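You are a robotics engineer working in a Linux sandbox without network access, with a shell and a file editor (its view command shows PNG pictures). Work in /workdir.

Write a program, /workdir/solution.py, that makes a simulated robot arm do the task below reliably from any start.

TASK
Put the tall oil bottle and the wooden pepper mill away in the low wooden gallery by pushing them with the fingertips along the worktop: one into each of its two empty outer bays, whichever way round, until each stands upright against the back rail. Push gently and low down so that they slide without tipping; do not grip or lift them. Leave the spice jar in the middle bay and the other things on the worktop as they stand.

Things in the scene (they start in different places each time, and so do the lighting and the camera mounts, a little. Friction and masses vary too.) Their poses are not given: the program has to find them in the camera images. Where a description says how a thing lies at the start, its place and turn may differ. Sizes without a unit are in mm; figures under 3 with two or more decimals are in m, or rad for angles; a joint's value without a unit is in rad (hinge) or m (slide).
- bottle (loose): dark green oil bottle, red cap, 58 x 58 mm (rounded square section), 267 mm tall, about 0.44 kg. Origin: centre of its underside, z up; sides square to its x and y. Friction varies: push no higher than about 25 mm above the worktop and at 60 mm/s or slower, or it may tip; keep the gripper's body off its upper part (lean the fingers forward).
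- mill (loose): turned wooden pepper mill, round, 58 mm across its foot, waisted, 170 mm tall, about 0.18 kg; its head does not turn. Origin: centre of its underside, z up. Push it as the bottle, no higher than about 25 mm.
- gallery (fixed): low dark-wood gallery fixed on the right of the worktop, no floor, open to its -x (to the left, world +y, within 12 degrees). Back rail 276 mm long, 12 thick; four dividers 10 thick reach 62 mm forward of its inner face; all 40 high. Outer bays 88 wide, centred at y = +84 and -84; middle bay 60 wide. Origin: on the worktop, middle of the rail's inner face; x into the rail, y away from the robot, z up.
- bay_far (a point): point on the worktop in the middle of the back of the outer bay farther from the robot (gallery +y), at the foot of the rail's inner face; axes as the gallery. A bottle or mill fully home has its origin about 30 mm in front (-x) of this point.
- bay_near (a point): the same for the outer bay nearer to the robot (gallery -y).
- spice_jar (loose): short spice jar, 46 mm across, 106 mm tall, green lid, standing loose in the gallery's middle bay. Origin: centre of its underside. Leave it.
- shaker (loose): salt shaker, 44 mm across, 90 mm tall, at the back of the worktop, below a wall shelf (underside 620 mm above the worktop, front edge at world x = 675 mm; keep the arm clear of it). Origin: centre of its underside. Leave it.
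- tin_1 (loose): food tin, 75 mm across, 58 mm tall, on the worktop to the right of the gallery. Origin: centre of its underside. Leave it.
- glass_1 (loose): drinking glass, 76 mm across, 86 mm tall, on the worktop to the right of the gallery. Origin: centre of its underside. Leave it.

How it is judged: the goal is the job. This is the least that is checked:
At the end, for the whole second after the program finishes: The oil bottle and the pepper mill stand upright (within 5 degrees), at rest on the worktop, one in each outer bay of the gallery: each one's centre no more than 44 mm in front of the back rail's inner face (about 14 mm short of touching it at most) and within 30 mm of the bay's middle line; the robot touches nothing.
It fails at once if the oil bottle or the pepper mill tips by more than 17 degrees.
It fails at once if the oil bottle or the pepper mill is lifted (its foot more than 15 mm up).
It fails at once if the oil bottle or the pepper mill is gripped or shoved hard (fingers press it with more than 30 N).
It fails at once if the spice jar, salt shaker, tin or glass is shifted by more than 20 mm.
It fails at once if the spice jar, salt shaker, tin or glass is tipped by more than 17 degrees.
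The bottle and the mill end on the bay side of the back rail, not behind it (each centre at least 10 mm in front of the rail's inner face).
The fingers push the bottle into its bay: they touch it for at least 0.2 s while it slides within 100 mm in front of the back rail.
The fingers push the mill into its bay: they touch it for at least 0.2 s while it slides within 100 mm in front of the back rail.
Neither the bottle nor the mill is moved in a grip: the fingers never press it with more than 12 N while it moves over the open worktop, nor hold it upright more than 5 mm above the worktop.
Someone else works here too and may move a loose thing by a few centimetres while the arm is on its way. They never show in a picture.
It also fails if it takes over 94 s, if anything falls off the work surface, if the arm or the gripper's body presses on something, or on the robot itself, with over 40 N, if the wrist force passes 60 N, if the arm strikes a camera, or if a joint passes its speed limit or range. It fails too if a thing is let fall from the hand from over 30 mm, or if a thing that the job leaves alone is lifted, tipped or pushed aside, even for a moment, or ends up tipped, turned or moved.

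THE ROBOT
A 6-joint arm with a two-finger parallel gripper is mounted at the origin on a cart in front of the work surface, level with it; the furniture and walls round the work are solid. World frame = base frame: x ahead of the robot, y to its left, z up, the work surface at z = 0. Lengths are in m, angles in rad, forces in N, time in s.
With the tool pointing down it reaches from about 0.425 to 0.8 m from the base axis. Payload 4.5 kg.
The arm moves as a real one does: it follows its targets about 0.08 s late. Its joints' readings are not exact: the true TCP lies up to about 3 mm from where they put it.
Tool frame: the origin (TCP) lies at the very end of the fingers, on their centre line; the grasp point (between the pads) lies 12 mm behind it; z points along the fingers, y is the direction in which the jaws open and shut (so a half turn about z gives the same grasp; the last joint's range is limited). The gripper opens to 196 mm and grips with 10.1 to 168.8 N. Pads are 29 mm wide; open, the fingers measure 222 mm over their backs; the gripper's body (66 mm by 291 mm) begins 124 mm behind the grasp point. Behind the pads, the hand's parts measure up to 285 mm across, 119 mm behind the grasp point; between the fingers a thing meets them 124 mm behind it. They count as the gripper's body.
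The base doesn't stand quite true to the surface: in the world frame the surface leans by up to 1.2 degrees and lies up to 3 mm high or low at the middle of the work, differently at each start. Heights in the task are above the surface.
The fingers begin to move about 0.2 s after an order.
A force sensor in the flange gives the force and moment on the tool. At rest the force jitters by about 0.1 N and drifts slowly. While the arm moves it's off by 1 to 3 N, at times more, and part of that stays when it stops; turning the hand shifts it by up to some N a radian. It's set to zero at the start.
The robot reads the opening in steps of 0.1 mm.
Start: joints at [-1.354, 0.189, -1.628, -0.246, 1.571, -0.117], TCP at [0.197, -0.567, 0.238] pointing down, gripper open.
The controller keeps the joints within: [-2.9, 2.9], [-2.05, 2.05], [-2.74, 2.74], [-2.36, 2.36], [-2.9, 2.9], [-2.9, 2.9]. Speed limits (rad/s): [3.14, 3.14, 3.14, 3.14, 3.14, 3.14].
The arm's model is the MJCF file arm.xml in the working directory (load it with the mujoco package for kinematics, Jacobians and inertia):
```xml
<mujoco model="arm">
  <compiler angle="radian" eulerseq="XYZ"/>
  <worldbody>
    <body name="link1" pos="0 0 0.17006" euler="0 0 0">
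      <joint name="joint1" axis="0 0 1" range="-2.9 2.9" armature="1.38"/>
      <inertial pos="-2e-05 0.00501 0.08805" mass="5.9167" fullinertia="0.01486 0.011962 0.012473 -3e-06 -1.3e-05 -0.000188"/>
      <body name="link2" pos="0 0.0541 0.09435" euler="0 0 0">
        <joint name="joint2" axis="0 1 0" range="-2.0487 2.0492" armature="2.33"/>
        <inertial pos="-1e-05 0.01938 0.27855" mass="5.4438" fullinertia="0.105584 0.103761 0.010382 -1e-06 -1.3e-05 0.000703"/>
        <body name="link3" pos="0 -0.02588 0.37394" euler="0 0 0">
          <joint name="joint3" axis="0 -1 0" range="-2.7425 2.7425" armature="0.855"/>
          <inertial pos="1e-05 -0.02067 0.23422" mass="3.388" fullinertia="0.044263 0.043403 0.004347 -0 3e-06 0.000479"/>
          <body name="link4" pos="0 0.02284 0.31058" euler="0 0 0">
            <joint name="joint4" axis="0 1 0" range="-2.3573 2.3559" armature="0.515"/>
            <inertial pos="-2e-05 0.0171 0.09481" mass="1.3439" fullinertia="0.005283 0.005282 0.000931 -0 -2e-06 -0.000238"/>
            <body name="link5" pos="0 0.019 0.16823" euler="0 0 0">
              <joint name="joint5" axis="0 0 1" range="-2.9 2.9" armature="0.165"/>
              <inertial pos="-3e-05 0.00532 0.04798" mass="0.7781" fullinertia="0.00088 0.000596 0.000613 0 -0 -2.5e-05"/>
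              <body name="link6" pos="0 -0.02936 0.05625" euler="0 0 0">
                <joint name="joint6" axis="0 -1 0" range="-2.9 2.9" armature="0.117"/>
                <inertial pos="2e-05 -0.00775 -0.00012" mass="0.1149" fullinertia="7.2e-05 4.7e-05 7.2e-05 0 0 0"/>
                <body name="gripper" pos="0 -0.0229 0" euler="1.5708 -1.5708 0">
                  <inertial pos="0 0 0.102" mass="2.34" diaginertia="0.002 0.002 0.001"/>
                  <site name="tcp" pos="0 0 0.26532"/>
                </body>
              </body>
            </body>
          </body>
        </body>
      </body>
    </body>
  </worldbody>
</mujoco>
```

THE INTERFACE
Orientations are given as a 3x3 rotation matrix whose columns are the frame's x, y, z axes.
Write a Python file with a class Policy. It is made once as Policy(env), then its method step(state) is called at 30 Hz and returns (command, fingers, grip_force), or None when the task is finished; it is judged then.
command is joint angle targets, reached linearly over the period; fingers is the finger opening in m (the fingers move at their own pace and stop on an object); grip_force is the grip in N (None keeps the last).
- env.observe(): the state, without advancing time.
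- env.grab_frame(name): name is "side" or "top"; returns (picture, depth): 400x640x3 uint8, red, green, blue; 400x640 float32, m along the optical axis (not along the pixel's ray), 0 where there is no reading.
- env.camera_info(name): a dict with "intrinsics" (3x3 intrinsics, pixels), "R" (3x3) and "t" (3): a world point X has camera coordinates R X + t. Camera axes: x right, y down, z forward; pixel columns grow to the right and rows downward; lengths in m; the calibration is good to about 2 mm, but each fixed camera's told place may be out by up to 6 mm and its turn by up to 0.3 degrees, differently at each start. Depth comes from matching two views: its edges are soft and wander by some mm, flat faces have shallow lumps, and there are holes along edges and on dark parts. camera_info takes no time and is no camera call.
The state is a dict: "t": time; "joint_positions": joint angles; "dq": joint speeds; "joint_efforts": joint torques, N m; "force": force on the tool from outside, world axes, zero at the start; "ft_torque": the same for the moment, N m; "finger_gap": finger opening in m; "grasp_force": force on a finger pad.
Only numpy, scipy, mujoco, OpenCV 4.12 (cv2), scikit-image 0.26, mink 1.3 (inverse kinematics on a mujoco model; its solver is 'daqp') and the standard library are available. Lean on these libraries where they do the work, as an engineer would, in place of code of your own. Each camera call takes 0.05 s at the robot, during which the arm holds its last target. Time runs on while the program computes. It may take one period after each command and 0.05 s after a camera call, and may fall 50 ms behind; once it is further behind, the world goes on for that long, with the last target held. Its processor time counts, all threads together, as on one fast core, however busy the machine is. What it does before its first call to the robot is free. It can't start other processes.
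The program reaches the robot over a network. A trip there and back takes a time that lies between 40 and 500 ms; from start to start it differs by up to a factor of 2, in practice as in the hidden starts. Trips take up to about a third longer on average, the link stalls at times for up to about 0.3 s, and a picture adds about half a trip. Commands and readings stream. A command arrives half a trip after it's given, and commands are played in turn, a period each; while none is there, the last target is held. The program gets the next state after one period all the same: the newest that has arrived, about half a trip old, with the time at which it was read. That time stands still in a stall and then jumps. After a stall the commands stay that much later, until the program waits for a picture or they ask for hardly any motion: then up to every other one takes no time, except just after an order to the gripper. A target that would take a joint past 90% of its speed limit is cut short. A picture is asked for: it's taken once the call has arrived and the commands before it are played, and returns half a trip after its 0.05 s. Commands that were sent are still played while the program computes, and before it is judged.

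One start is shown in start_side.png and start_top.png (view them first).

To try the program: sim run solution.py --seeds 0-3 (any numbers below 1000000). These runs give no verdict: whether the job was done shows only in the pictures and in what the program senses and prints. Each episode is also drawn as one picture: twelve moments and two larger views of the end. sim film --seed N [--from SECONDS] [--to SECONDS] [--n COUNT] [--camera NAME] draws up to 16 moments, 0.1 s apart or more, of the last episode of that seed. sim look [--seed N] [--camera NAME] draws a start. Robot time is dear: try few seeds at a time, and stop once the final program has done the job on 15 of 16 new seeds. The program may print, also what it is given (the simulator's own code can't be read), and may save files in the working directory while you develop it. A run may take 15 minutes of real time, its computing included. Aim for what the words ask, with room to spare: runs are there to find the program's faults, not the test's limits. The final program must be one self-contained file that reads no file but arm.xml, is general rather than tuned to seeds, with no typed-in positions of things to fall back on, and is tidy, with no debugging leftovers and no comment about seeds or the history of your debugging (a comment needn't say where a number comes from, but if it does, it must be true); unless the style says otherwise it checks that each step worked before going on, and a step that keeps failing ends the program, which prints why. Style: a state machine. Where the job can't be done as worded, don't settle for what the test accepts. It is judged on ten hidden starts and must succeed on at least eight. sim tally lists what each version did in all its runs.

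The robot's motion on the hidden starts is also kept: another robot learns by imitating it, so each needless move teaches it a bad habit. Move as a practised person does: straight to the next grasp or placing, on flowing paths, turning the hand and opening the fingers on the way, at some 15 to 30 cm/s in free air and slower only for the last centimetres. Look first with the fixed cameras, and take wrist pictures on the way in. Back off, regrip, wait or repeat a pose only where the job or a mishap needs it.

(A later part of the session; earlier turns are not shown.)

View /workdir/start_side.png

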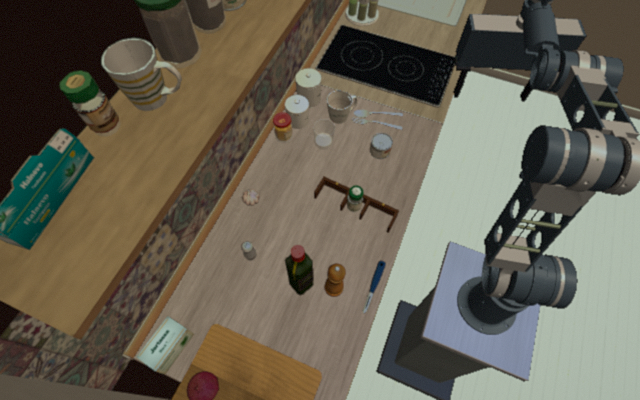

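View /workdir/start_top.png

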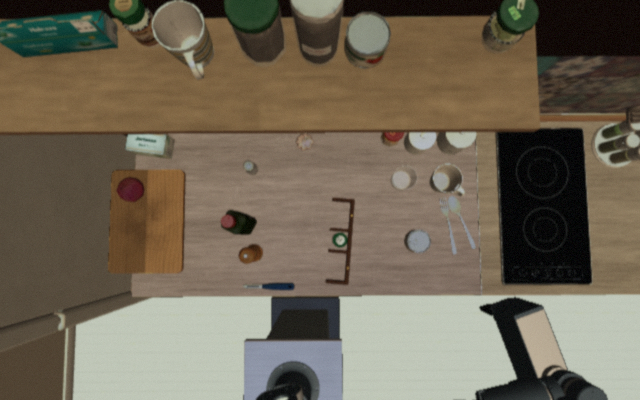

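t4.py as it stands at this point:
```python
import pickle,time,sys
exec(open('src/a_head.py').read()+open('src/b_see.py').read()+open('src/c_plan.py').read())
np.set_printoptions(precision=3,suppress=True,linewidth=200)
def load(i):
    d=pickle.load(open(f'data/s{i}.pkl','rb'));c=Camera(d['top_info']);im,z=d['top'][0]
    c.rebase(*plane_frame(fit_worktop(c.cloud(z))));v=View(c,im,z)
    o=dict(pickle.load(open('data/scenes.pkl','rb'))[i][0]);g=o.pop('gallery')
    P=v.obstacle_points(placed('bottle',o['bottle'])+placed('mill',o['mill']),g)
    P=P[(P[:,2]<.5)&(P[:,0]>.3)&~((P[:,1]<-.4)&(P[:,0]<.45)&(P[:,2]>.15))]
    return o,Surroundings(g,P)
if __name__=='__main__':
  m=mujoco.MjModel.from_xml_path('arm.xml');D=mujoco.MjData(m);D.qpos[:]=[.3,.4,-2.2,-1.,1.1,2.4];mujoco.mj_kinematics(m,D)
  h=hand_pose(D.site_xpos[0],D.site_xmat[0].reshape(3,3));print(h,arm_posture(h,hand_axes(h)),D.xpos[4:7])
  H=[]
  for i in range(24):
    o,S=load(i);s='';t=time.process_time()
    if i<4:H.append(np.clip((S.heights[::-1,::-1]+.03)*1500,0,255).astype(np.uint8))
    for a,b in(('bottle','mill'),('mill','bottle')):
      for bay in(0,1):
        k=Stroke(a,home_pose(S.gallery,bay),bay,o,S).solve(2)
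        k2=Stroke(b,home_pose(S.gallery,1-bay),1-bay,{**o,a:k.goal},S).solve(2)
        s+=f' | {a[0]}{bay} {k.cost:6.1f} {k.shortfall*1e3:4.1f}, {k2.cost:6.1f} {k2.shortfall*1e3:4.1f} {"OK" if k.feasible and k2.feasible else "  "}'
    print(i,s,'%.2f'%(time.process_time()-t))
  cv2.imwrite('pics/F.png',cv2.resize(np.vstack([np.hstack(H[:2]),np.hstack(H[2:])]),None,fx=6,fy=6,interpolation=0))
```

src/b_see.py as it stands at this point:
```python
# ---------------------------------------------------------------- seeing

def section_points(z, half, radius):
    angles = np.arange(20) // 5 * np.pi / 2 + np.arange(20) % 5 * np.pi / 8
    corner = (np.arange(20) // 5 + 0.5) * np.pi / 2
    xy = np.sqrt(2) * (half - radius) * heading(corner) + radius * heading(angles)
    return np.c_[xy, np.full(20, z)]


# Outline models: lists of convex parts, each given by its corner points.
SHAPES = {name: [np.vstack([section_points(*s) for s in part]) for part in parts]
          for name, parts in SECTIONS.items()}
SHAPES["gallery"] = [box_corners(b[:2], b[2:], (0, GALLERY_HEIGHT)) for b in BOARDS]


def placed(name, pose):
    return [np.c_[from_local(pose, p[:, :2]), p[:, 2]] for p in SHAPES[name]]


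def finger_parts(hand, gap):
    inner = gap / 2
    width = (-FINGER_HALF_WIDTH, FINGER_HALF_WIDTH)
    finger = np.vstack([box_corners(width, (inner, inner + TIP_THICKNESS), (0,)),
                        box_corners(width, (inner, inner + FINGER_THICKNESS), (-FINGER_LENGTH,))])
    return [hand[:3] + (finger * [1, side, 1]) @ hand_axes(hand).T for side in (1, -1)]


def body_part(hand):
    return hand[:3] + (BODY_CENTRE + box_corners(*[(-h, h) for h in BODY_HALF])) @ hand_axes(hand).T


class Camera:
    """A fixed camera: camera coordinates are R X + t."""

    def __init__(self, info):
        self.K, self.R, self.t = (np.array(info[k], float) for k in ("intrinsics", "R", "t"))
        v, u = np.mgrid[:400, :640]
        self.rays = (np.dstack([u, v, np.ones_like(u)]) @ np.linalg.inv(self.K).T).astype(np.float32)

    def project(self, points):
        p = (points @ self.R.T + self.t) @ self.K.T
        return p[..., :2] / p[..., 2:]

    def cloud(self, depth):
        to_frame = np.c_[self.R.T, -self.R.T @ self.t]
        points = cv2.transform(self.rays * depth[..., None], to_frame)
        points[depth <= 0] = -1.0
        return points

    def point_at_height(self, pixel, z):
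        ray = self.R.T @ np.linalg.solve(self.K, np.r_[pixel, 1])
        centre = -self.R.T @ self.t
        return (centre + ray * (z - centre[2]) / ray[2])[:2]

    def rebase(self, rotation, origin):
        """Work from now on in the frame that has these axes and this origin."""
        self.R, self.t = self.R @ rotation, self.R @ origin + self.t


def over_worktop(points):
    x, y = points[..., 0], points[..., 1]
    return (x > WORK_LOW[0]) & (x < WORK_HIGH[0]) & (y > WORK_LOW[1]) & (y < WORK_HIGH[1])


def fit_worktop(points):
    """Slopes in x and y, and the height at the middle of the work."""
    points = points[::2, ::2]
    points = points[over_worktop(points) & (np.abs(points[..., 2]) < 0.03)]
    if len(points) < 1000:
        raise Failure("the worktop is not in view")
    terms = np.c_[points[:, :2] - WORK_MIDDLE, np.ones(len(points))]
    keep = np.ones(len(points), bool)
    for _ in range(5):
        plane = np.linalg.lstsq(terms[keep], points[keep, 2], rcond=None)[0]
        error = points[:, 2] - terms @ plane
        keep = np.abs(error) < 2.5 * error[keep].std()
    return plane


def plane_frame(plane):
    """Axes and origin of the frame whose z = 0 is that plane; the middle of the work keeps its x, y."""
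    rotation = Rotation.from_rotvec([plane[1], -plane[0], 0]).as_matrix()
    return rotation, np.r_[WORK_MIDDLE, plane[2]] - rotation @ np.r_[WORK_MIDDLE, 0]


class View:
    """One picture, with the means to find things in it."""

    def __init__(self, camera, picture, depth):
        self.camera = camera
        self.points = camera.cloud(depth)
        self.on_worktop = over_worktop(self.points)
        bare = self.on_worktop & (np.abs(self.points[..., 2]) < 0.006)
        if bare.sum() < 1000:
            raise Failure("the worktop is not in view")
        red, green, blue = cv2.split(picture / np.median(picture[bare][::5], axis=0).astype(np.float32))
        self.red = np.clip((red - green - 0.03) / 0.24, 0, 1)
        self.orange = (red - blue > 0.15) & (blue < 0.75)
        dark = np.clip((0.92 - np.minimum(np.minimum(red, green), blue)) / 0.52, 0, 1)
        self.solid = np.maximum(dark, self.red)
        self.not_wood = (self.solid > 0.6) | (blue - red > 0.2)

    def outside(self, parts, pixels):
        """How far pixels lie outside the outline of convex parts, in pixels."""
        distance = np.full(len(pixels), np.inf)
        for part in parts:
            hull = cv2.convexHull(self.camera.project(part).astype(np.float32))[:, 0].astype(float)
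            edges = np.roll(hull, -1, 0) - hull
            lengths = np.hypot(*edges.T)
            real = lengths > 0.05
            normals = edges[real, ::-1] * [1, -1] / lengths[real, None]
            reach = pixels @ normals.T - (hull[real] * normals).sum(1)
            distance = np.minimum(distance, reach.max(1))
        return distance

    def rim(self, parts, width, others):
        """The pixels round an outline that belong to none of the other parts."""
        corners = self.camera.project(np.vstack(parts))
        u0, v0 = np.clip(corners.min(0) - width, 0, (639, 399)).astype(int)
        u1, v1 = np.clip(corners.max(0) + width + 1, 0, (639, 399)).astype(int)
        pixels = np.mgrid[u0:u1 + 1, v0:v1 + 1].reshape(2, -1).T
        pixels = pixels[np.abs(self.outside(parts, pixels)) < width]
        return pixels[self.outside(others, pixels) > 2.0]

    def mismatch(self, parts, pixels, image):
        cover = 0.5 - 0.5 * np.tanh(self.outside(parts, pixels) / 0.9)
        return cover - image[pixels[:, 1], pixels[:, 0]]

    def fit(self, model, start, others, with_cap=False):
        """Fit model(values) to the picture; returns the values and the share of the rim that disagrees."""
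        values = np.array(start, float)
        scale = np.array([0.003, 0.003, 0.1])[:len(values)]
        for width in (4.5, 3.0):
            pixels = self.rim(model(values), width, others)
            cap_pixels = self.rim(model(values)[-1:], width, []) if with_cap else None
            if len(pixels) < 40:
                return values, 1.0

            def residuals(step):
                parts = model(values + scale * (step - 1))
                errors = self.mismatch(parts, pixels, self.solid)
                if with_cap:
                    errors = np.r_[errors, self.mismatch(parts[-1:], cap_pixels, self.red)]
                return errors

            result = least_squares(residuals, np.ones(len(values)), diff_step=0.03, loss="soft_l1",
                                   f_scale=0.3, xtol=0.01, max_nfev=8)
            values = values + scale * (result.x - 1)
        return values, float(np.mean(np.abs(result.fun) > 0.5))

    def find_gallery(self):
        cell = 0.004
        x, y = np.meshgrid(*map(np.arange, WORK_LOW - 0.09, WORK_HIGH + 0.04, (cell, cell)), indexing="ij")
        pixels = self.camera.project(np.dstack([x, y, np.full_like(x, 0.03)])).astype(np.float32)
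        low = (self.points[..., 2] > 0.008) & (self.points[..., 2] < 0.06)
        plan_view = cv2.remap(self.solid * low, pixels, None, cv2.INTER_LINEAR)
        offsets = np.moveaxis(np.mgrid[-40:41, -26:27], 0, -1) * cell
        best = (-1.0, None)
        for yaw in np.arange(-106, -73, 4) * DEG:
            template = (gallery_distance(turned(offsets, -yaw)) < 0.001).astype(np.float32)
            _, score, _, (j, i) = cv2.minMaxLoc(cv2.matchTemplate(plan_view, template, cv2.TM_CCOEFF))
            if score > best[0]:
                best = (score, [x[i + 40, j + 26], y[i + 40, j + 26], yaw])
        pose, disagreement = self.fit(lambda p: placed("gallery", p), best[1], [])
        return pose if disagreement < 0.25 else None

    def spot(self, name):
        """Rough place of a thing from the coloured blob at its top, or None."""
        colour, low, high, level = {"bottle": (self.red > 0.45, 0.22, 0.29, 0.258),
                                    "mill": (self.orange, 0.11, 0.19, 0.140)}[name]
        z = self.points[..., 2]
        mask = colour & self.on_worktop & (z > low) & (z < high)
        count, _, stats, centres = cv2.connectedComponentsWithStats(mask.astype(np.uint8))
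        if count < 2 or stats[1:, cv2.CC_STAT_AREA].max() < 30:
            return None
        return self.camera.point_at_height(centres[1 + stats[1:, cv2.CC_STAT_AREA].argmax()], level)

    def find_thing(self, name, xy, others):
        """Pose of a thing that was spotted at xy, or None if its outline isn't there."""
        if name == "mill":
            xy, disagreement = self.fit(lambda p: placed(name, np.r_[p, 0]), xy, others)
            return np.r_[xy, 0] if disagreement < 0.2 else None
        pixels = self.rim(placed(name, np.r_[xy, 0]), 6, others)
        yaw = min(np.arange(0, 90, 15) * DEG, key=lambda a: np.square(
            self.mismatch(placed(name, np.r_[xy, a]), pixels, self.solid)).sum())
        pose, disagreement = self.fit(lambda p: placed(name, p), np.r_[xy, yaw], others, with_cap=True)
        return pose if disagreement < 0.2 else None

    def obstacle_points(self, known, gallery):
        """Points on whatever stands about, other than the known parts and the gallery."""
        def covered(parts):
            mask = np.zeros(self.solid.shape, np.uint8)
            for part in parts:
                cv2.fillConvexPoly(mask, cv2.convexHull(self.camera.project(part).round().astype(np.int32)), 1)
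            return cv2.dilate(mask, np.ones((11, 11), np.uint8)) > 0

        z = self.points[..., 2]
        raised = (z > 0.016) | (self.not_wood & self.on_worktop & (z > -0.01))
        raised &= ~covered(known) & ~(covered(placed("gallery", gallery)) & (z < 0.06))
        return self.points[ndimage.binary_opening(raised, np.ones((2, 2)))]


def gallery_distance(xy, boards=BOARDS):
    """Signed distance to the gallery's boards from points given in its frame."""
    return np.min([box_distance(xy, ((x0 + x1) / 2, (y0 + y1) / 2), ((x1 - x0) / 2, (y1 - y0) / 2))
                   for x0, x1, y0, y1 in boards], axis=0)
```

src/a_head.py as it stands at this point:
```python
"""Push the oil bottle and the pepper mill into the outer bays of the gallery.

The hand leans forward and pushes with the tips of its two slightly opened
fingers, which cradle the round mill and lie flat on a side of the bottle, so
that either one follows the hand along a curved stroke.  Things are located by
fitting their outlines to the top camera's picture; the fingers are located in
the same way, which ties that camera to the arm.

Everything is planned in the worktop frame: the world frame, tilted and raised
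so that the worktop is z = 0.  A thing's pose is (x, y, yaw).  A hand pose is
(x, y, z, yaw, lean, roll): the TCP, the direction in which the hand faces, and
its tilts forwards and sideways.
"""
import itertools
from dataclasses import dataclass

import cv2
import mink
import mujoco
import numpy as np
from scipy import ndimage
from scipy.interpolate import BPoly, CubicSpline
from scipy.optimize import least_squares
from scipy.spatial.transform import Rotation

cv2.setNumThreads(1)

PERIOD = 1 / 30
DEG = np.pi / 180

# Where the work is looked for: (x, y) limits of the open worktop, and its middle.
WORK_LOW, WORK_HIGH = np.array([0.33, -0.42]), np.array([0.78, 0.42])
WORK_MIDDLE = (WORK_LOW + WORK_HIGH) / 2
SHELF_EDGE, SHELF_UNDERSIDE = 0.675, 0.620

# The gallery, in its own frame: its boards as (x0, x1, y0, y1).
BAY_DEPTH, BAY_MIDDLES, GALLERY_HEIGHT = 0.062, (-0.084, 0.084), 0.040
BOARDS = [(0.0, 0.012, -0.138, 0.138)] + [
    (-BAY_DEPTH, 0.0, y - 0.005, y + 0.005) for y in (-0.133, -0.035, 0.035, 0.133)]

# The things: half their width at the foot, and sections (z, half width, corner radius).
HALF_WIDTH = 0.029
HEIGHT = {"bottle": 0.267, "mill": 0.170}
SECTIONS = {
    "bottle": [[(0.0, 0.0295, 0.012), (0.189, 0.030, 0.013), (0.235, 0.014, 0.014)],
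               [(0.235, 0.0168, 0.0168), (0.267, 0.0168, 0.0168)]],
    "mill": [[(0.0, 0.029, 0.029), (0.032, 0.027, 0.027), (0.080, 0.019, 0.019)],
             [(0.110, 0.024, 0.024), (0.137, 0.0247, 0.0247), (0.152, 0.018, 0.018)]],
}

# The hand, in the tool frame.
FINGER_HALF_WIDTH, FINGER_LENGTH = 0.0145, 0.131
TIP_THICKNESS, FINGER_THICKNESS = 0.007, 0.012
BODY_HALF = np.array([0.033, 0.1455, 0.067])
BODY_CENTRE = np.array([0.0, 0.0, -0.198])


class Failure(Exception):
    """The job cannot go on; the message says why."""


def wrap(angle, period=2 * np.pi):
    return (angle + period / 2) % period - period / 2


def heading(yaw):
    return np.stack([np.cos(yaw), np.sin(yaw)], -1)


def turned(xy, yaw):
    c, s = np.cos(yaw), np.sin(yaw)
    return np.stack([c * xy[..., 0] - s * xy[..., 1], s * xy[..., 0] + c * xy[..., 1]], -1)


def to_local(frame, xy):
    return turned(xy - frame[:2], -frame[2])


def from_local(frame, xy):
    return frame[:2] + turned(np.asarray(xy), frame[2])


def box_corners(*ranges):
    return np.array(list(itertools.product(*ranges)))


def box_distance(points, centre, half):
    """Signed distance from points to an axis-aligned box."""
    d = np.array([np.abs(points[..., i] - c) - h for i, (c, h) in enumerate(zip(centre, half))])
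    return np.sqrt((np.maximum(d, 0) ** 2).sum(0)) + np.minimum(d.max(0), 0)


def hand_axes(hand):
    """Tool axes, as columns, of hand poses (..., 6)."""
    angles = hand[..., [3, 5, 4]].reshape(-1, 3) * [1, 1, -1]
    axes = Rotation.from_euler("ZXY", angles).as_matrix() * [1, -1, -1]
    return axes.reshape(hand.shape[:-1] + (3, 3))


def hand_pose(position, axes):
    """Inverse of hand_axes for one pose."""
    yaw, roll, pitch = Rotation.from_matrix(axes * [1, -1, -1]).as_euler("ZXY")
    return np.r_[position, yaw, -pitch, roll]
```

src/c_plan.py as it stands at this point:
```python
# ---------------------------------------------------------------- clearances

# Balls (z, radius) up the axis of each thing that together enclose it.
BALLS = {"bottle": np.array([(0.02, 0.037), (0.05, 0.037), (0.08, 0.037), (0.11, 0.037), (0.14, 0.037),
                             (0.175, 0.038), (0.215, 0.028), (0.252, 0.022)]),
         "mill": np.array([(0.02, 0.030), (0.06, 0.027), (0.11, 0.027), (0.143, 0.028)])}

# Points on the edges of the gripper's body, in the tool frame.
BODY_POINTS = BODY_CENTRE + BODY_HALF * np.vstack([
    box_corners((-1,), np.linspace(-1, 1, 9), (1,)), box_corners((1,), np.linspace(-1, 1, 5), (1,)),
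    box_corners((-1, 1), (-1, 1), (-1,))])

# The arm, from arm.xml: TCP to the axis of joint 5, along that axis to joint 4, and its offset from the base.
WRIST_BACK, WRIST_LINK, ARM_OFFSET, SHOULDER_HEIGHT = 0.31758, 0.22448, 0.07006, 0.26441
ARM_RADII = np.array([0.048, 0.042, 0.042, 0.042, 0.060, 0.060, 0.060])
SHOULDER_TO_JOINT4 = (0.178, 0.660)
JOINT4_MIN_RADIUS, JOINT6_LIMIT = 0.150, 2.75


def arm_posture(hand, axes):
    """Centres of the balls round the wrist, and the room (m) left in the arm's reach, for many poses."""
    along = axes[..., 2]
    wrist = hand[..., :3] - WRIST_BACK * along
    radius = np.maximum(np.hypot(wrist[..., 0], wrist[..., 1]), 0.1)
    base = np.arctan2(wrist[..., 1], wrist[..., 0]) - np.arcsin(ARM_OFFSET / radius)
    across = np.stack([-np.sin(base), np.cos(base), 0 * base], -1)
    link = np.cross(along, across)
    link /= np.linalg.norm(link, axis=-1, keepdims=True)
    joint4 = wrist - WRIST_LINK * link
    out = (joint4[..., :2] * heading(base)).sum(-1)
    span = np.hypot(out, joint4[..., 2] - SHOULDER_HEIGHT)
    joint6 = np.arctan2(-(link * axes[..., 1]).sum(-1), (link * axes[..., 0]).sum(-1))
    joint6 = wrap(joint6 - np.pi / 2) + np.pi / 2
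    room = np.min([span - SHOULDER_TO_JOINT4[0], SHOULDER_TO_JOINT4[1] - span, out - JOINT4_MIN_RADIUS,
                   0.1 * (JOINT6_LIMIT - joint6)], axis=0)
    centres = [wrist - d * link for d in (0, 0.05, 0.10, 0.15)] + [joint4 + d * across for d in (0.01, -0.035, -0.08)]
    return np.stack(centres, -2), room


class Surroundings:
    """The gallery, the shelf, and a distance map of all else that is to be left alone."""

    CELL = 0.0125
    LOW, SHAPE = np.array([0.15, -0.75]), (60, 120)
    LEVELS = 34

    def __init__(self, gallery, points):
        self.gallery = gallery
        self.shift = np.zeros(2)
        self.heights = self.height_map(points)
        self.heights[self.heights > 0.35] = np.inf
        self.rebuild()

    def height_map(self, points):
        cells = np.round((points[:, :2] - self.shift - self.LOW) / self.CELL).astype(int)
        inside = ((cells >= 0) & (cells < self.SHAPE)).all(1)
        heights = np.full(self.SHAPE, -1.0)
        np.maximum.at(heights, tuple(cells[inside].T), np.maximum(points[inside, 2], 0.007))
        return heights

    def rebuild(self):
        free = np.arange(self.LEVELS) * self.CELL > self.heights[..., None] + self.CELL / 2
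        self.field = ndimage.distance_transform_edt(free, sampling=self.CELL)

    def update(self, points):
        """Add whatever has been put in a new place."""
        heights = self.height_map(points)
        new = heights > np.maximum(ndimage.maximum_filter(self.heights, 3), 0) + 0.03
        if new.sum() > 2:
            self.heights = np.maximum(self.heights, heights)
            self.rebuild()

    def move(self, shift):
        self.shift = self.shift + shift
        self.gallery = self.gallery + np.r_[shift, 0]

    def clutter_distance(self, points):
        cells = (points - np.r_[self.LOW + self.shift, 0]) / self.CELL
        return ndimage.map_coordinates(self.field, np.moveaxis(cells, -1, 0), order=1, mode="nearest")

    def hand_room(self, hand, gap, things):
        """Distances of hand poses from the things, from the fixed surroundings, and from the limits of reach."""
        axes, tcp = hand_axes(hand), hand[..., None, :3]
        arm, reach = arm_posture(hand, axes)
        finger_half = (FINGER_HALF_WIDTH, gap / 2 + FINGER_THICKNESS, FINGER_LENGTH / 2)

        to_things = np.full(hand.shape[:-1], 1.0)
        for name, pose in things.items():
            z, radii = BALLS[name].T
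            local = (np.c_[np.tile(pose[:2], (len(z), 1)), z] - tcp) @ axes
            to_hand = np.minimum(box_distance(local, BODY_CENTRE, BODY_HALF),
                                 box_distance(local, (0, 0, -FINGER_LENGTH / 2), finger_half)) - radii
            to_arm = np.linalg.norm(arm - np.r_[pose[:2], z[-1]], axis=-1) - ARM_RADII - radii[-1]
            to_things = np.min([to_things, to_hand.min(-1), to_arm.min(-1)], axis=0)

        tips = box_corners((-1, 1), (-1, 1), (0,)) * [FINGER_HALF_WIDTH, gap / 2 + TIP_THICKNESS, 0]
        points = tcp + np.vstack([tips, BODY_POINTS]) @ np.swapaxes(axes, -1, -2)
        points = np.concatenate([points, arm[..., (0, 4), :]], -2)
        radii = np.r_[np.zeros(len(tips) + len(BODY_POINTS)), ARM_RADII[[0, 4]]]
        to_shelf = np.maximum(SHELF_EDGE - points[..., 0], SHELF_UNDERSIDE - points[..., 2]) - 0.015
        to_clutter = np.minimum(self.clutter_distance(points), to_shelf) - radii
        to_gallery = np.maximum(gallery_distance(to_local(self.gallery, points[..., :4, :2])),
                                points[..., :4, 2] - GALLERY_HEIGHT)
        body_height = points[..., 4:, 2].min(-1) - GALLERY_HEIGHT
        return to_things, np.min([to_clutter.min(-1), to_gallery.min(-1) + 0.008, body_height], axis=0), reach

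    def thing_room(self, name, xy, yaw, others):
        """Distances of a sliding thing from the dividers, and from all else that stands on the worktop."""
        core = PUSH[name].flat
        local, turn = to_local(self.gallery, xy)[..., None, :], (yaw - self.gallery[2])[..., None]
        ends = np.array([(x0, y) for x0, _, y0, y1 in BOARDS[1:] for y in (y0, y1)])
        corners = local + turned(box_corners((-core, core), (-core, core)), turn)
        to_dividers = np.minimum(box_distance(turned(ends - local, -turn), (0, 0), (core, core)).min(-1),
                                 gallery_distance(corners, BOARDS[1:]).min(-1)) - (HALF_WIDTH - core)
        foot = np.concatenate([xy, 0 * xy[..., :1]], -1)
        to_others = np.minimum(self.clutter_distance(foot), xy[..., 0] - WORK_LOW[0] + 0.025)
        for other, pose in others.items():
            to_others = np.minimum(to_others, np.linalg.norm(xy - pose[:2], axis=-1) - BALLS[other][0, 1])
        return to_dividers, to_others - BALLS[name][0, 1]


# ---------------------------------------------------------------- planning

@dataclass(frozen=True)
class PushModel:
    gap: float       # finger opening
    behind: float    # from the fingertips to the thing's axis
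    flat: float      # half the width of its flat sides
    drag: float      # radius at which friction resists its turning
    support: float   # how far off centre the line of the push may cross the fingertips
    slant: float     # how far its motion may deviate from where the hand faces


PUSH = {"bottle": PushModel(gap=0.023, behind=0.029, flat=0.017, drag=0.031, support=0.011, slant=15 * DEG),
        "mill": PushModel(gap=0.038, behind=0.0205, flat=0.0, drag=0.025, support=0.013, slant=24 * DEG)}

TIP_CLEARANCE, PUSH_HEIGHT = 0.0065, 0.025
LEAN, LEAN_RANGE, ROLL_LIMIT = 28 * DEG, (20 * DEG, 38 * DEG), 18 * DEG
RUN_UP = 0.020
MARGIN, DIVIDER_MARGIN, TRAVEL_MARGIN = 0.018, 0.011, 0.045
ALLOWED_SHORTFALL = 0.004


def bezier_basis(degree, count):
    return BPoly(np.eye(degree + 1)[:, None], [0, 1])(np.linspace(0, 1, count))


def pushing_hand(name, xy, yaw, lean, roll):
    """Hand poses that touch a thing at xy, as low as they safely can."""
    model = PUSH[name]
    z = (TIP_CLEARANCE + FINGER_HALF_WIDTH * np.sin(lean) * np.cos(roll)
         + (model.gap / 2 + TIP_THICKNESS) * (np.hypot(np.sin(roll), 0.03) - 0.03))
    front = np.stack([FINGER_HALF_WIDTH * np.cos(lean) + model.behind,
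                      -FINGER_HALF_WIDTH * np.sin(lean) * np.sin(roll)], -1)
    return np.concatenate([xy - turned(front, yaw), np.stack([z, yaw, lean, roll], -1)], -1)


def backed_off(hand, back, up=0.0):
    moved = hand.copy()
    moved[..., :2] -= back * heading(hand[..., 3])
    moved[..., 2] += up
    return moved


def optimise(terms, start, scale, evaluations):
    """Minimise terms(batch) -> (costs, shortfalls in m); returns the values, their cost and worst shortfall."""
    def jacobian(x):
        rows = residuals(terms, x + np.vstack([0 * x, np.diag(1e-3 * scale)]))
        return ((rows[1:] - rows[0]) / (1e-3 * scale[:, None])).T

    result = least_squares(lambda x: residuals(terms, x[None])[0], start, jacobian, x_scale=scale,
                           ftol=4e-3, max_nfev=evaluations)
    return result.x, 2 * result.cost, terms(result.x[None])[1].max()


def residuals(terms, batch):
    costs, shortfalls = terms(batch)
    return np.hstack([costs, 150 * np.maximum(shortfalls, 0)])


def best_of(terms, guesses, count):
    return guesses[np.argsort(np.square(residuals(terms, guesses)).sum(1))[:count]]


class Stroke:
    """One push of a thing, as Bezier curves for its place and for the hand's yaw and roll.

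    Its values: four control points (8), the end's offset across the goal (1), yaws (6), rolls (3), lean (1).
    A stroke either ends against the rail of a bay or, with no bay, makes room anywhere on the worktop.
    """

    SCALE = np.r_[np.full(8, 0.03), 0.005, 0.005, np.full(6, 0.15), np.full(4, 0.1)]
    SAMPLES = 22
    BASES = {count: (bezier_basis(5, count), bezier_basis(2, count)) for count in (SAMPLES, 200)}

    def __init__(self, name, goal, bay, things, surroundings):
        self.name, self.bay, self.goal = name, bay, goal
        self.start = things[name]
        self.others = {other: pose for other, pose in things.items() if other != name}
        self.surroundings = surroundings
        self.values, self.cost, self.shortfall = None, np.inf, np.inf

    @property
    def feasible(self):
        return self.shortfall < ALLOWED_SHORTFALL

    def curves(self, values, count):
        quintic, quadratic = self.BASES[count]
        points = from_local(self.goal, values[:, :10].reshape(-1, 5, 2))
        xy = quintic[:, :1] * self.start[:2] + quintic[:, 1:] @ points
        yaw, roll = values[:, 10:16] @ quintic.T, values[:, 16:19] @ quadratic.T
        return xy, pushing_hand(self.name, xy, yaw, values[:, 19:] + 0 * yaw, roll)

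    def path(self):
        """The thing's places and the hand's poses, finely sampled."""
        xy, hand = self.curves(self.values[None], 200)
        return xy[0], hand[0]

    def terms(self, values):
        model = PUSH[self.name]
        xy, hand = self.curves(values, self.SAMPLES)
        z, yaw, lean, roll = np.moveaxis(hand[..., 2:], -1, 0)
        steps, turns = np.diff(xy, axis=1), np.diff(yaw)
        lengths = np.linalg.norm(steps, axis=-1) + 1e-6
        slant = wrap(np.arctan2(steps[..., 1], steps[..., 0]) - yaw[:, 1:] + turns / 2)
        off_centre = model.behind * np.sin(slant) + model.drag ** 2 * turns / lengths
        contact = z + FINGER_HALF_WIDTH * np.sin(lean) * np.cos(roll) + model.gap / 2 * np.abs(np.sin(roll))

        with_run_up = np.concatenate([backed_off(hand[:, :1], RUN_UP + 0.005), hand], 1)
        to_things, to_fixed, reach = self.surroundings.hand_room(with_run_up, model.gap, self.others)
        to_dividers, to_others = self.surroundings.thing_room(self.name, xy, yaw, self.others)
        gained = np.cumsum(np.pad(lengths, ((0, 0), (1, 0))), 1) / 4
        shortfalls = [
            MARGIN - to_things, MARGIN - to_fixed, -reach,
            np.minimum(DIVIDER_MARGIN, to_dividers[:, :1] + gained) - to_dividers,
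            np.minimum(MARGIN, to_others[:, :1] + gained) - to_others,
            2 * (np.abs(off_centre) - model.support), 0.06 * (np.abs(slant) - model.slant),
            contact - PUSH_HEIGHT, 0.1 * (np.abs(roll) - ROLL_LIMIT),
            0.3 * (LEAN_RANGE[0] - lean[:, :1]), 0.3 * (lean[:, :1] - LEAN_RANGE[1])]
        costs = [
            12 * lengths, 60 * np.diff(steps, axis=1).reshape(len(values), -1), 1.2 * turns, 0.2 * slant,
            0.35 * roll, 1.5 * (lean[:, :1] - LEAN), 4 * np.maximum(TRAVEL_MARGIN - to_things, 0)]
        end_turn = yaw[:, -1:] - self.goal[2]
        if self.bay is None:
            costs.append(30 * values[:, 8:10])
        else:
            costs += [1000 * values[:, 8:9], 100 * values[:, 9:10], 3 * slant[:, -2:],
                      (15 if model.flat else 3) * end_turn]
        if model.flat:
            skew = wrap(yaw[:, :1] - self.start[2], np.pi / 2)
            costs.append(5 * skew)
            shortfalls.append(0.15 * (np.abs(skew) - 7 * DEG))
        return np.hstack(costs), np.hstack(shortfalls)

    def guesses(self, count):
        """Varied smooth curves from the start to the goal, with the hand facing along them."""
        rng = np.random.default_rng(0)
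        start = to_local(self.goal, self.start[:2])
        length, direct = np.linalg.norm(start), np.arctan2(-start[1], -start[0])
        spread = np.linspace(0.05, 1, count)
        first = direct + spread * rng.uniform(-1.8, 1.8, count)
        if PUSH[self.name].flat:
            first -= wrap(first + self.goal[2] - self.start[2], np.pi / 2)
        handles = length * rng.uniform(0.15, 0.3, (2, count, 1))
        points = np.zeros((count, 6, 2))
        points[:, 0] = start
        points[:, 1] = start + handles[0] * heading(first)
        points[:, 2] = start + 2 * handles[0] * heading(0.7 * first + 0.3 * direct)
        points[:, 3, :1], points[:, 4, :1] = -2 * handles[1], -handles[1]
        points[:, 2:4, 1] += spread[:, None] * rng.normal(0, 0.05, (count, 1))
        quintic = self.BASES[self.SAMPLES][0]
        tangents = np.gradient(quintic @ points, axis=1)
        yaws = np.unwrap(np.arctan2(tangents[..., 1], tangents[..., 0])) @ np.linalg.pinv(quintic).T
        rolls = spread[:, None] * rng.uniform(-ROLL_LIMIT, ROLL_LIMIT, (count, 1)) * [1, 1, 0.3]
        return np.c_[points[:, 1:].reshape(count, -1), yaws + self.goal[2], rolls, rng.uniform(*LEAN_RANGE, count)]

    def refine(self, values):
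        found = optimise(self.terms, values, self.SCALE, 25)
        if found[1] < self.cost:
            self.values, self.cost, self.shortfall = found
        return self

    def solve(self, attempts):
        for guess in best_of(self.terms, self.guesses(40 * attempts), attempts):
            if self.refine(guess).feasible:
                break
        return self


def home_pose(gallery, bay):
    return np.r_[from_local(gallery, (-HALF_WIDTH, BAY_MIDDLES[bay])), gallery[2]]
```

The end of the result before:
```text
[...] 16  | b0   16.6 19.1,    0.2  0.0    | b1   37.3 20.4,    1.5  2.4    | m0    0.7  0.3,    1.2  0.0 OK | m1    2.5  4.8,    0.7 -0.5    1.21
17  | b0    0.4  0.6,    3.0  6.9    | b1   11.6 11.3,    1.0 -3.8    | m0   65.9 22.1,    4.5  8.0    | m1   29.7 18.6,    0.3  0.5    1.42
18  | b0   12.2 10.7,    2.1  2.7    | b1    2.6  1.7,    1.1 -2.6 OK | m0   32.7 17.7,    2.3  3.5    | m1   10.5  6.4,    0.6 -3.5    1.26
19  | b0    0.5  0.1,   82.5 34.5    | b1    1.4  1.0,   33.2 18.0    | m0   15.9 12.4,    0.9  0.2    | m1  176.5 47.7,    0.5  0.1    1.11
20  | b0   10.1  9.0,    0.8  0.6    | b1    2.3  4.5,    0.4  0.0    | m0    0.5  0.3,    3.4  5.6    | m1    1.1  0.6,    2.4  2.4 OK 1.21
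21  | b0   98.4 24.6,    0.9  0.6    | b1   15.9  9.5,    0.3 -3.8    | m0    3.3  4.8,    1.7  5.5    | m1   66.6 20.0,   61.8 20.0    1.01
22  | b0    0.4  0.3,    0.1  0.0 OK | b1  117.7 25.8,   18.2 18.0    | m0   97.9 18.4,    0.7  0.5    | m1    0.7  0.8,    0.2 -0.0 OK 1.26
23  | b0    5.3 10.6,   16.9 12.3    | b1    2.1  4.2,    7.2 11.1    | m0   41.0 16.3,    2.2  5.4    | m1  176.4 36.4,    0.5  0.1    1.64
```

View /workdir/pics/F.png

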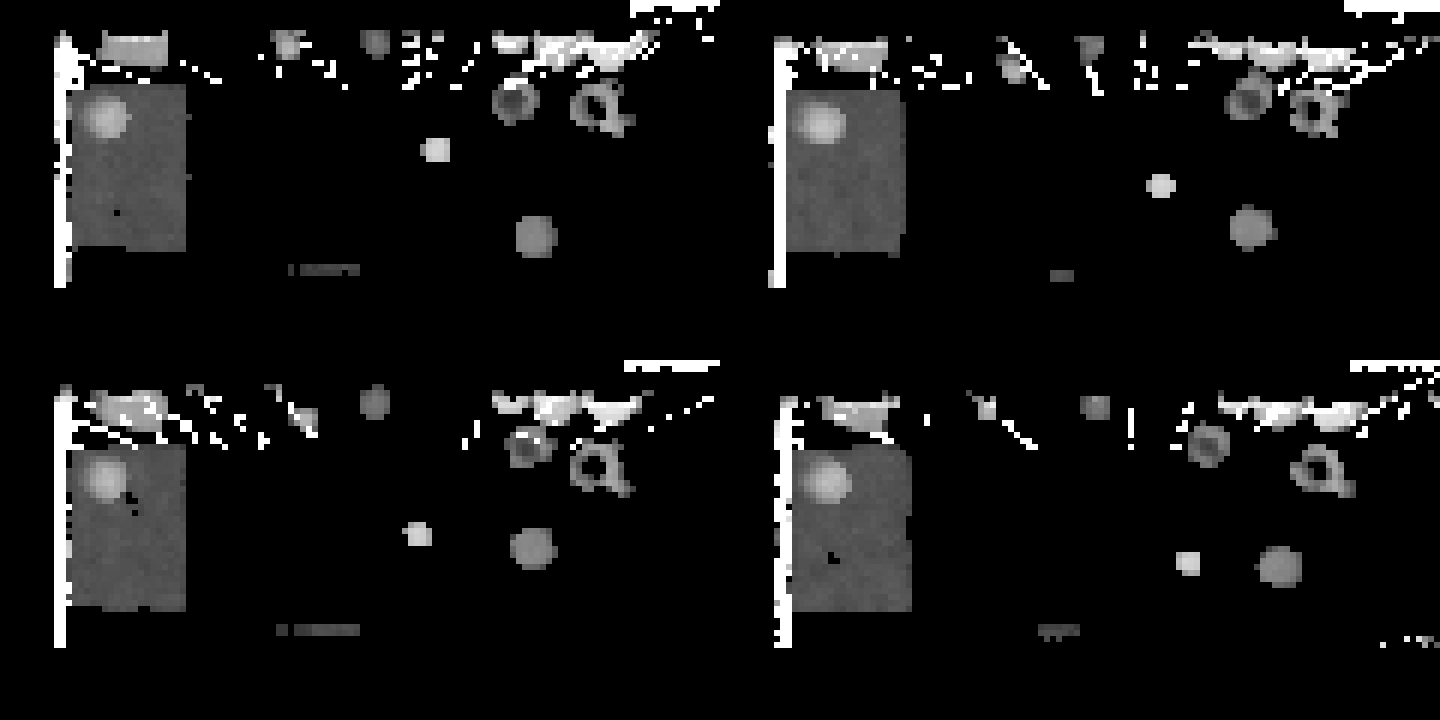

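```bash
cd /workdir; export OMP_NUM_THREADS=1 OPENBLAS_NUM_THREADS=1; python - <<'E'
s=open('src/b_see.py').read()
s=s.replace('''        return self.points[ndimage.binary_opening(raised, np.ones((2, 2)))]
''','''        window = np.ones((5, 5), np.uint8)
        at_depth_jump = cv2.dilate(z, window) - z > 0.075
        return self.points[ndimage.binary_opening(raised & ~at_depth_jump, np.ones((2, 2)))]
''')
open('src/b_see.py','w').write(s)
s=open('src/a_head.py').read().replace("np.array([0.33, -0.42])","np.array([0.32, -0.42])")
open('src/a_head.py','w').write(s)
s=open('src/c_plan.py').read().replace("WORK_LOW[0] + 0.025","WORK_LOW[0] + 0.015")
open('src/c_plan.py','w').write(s)
s=open('t4.py').read()
s=s.replace("if __name__","""NAMES=np.repeat('thing fixed reach divid other offc slant contact roll lean lean skew'.split(),[23,23,23,22,22,21,21,22,22,1,1,1])
def why(k):
    sf=k.terms(k.values[None])[1][0];return NAMES[sf.argmax()][:3] if not k.feasible else '   '
if __name__""").replace("{k.shortfall*1e3:4.1f}","{k.shortfall*1e3:4.1f}{why(k)}").replace("{k2.shortfall*1e3:4.1f}","{k2.shortfall*1e3:4.1f}{why(k2)}")
open('t4.py','w').write(s)
E
python t4.py
```

View /workdir/pics/F.png

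```text
[ 0.52   0.084  0.053 -2.036  0.353  0.32 ] (array([[0.486, 0.224, 0.336],
       [0.438, 0.209, 0.338],
       [0.39 , 0.194, 0.339],
       [0.342, 0.179, 0.341],
       [0.268, 0.167, 0.343],
       [0.282, 0.124, 0.343],
       [0.295, 0.081, 0.343]]), np.float64(0.034999732269237076)) [[0.277 0.139 0.343]
 [0.432 0.207 0.338]
 [0.489 0.211 0.31 ]]
0  | b0    0.6  0.4   ,    1.2  0.2    OK | b1    0.3  0.0   ,    0.8 -3.1    OK | m0    8.6  5.1fix,    0.5  0.3       | m1   13.5  7.4fix,    0.9  0.7       0.76
1  | b0    1.1  0.2   ,    0.8 -1.9    OK | b1    0.8  0.2   ,    1.5  0.5    OK | m0    2.2  0.5   ,    0.6 -1.6    OK | m1    1.0  0.2   ,    0.8  0.1    OK 0.63
2  | b0    2.7  3.4   ,    1.0  0.1    OK | b1    0.2 -3.0   ,    0.3 -1.6    OK | m0    0.5  0.2   ,    0.2 -2.8    OK | m1   53.8 20.6thi,    1.1  0.4       0.88
3  | b0  121.4 46.5thi,    0.3  0.1       | b1    3.4  2.1   ,    0.3  0.1    OK | m0    0.3  0.2   ,    1.2  0.0    OK | m1    0.5  0.1   ,    2.0  0.1    OK 0.89
4  | b0    2.3  2.7   ,    0.3  0.1    OK | b1   25.7 18.4thi,    0.3  0.0       | m0    0.5  0.1   ,    1.2  0.6    OK | m1    0.9  0.6   ,    0.7 -0.0    OK 1.07
5  | b0    0.6  0.2   ,    1.0 -0.6    OK | b1    0.3  0.1   ,    0.8 -3.9    OK | m0   38.8 17.5rol,    0.2  0.0       | m1   16.2  8.6thi,    0.5  0.2       0.98
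6  | b0   96.1 43.4thi,    0.4  0.1       | b1    3.7  0.3   ,    0.2 -1.5    OK | m0    0.2 -0.7   ,    1.4  0.1    OK | m1    0.5  0.1   ,    2.0  0.2    OK 0.79
7  | b0    3.6  4.6thi,    0.5 -2.1       | b1    2.8  2.6   ,    0.6  0.0    OK | m0   47.0 23.4div,    1.0  0.4       | m1    1.0  0.9   ,    0.2 -0.2    OK 0.88
8  | b0    1.2  0.4   ,    1.2 -2.4    OK | b1    1.7  1.0   ,    1.2 -0.0    OK | m0  176.9 54.9thi,    0.6  0.0       | m1  212.6 66.0thi,    0.8  0.2       1.01
9  | b0    2.7  3.0   ,    0.7  0.2    OK | b1   23.8 18.7thi,    0.5  0.0       | m0  112.3 42.4thi,    0.3  0.1       | m1   15.4  7.0rol,    0.4  0.0       1.06
10  | b0    5.3  4.4thi,    0.9 -1.9       | b1    5.8  3.2   ,    0.8 -2.2    OK | m0    1.0  0.1   ,    1.4  0.2    OK | m1    1.5  0.4   ,    0.9  0.5    OK 0.70
11  | b0    2.5  2.3   ,    0.8 -2.9    OK | b1   10.7  7.4rea,    1.0 -0.1       | m0    7.9  6.2sla,    1.3  0.2       | m1   16.6 11.4thi,    1.1  0.5       1.16
12  | b0    0.7  1.3   ,    1.0 -1.6    OK | b1    0.8  1.4   ,    1.6  0.1    OK | m0   17.4  9.8thi,    0.5  0.1       | m1    4.1  3.2   ,    0.5  0.1    OK 1.10
13  | b0    0.9  0.0   ,    0.5 -2.3    OK | b1    2.6  1.6   ,    0.6  0.0    OK | m0    0.7  0.1   ,    1.4  0.2    OK | m1    0.8  0.1   ,    0.8 -2.2    OK 0.62
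14  | b0    0.8 -0.0   ,    0.7 -0.3    OK | b1    0.9  0.2   ,    1.6  0.2    OK | m0    1.7  0.5   ,    0.9  0.1    OK | m1    0.6  0.2   ,    0.7 -1.2    OK 0.55
15  | b0    1.8  1.4   ,    0.5 -0.7    OK | b1    3.6  1.5   ,    0.5 -1.3    OK | m0    0.5 -1.1   ,    2.0  0.0    OK | m1    0.7 -0.1   ,    1.2  0.1    OK 0.75
16  | b0   16.7 19.0thi,    0.2 -3.7       | b1   37.3 20.4thi,    0.6  0.2       | m0    0.6  0.2   ,    1.2  0.0    OK | m1    0.2 -0.2   ,    0.7 -0.5    OK 0.83
17  | b0    0.4  0.6   ,    1.2 -0.5    OK | b1    8.7 11.3ske,    1.0 -3.8       | m0   37.6 20.2div,    0.9  0.2       | m1    1.5  0.3   ,    0.3  0.5    OK 0.93
18  | b0   10.1  9.5thi,    1.1 -1.6       | b1    2.0  1.2   ,    1.1 -2.9    OK | m0    2.3  0.8   ,    1.1  0.1    OK | m1    1.7  0.3   ,    0.6 -3.5    OK 1.05
19  | b0    0.5  0.1   ,    0.4  0.0    OK | b1    1.4  0.8   ,    6.0 11.8fix    | m0    1.8  1.2   ,    0.9  0.2    OK | m1    0.4  0.0   ,    0.5  0.1    OK 1.03
20  | b0    5.7  5.8thi,    0.6  0.0       | b1    0.6  0.5   ,    0.4  0.0    OK | m0    0.5  0.3   ,    0.5  0.0    OK | m1    1.1  0.7   ,    1.5  0.9    OK 1.01
21  | b0   14.1 16.4thi,    0.7  0.1       | b1    1.5  1.4   ,    0.3 -3.8    OK | m0    3.3  4.8con,    0.2  0.2       | m1  204.1 63.2thi,    6.0  8.1rol    1.28
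22  | b0    0.4  0.3   ,    0.1 -0.9    OK | b1  117.7 25.8thi,    1.0  0.8       | m0   55.1 20.9div,    0.7  0.5       | m1    0.6  0.8   ,    0.2 -0.0    OK 1.37
23  | b0    5.3 10.6rol,    0.8 -3.2       | b1    1.1  0.5   ,    1.0 -1.0    OK | m0    4.2  3.6   ,    0.8  0.4    OK | m1    1.0  0.1   ,    0.5  0.1    OK 0.67
```

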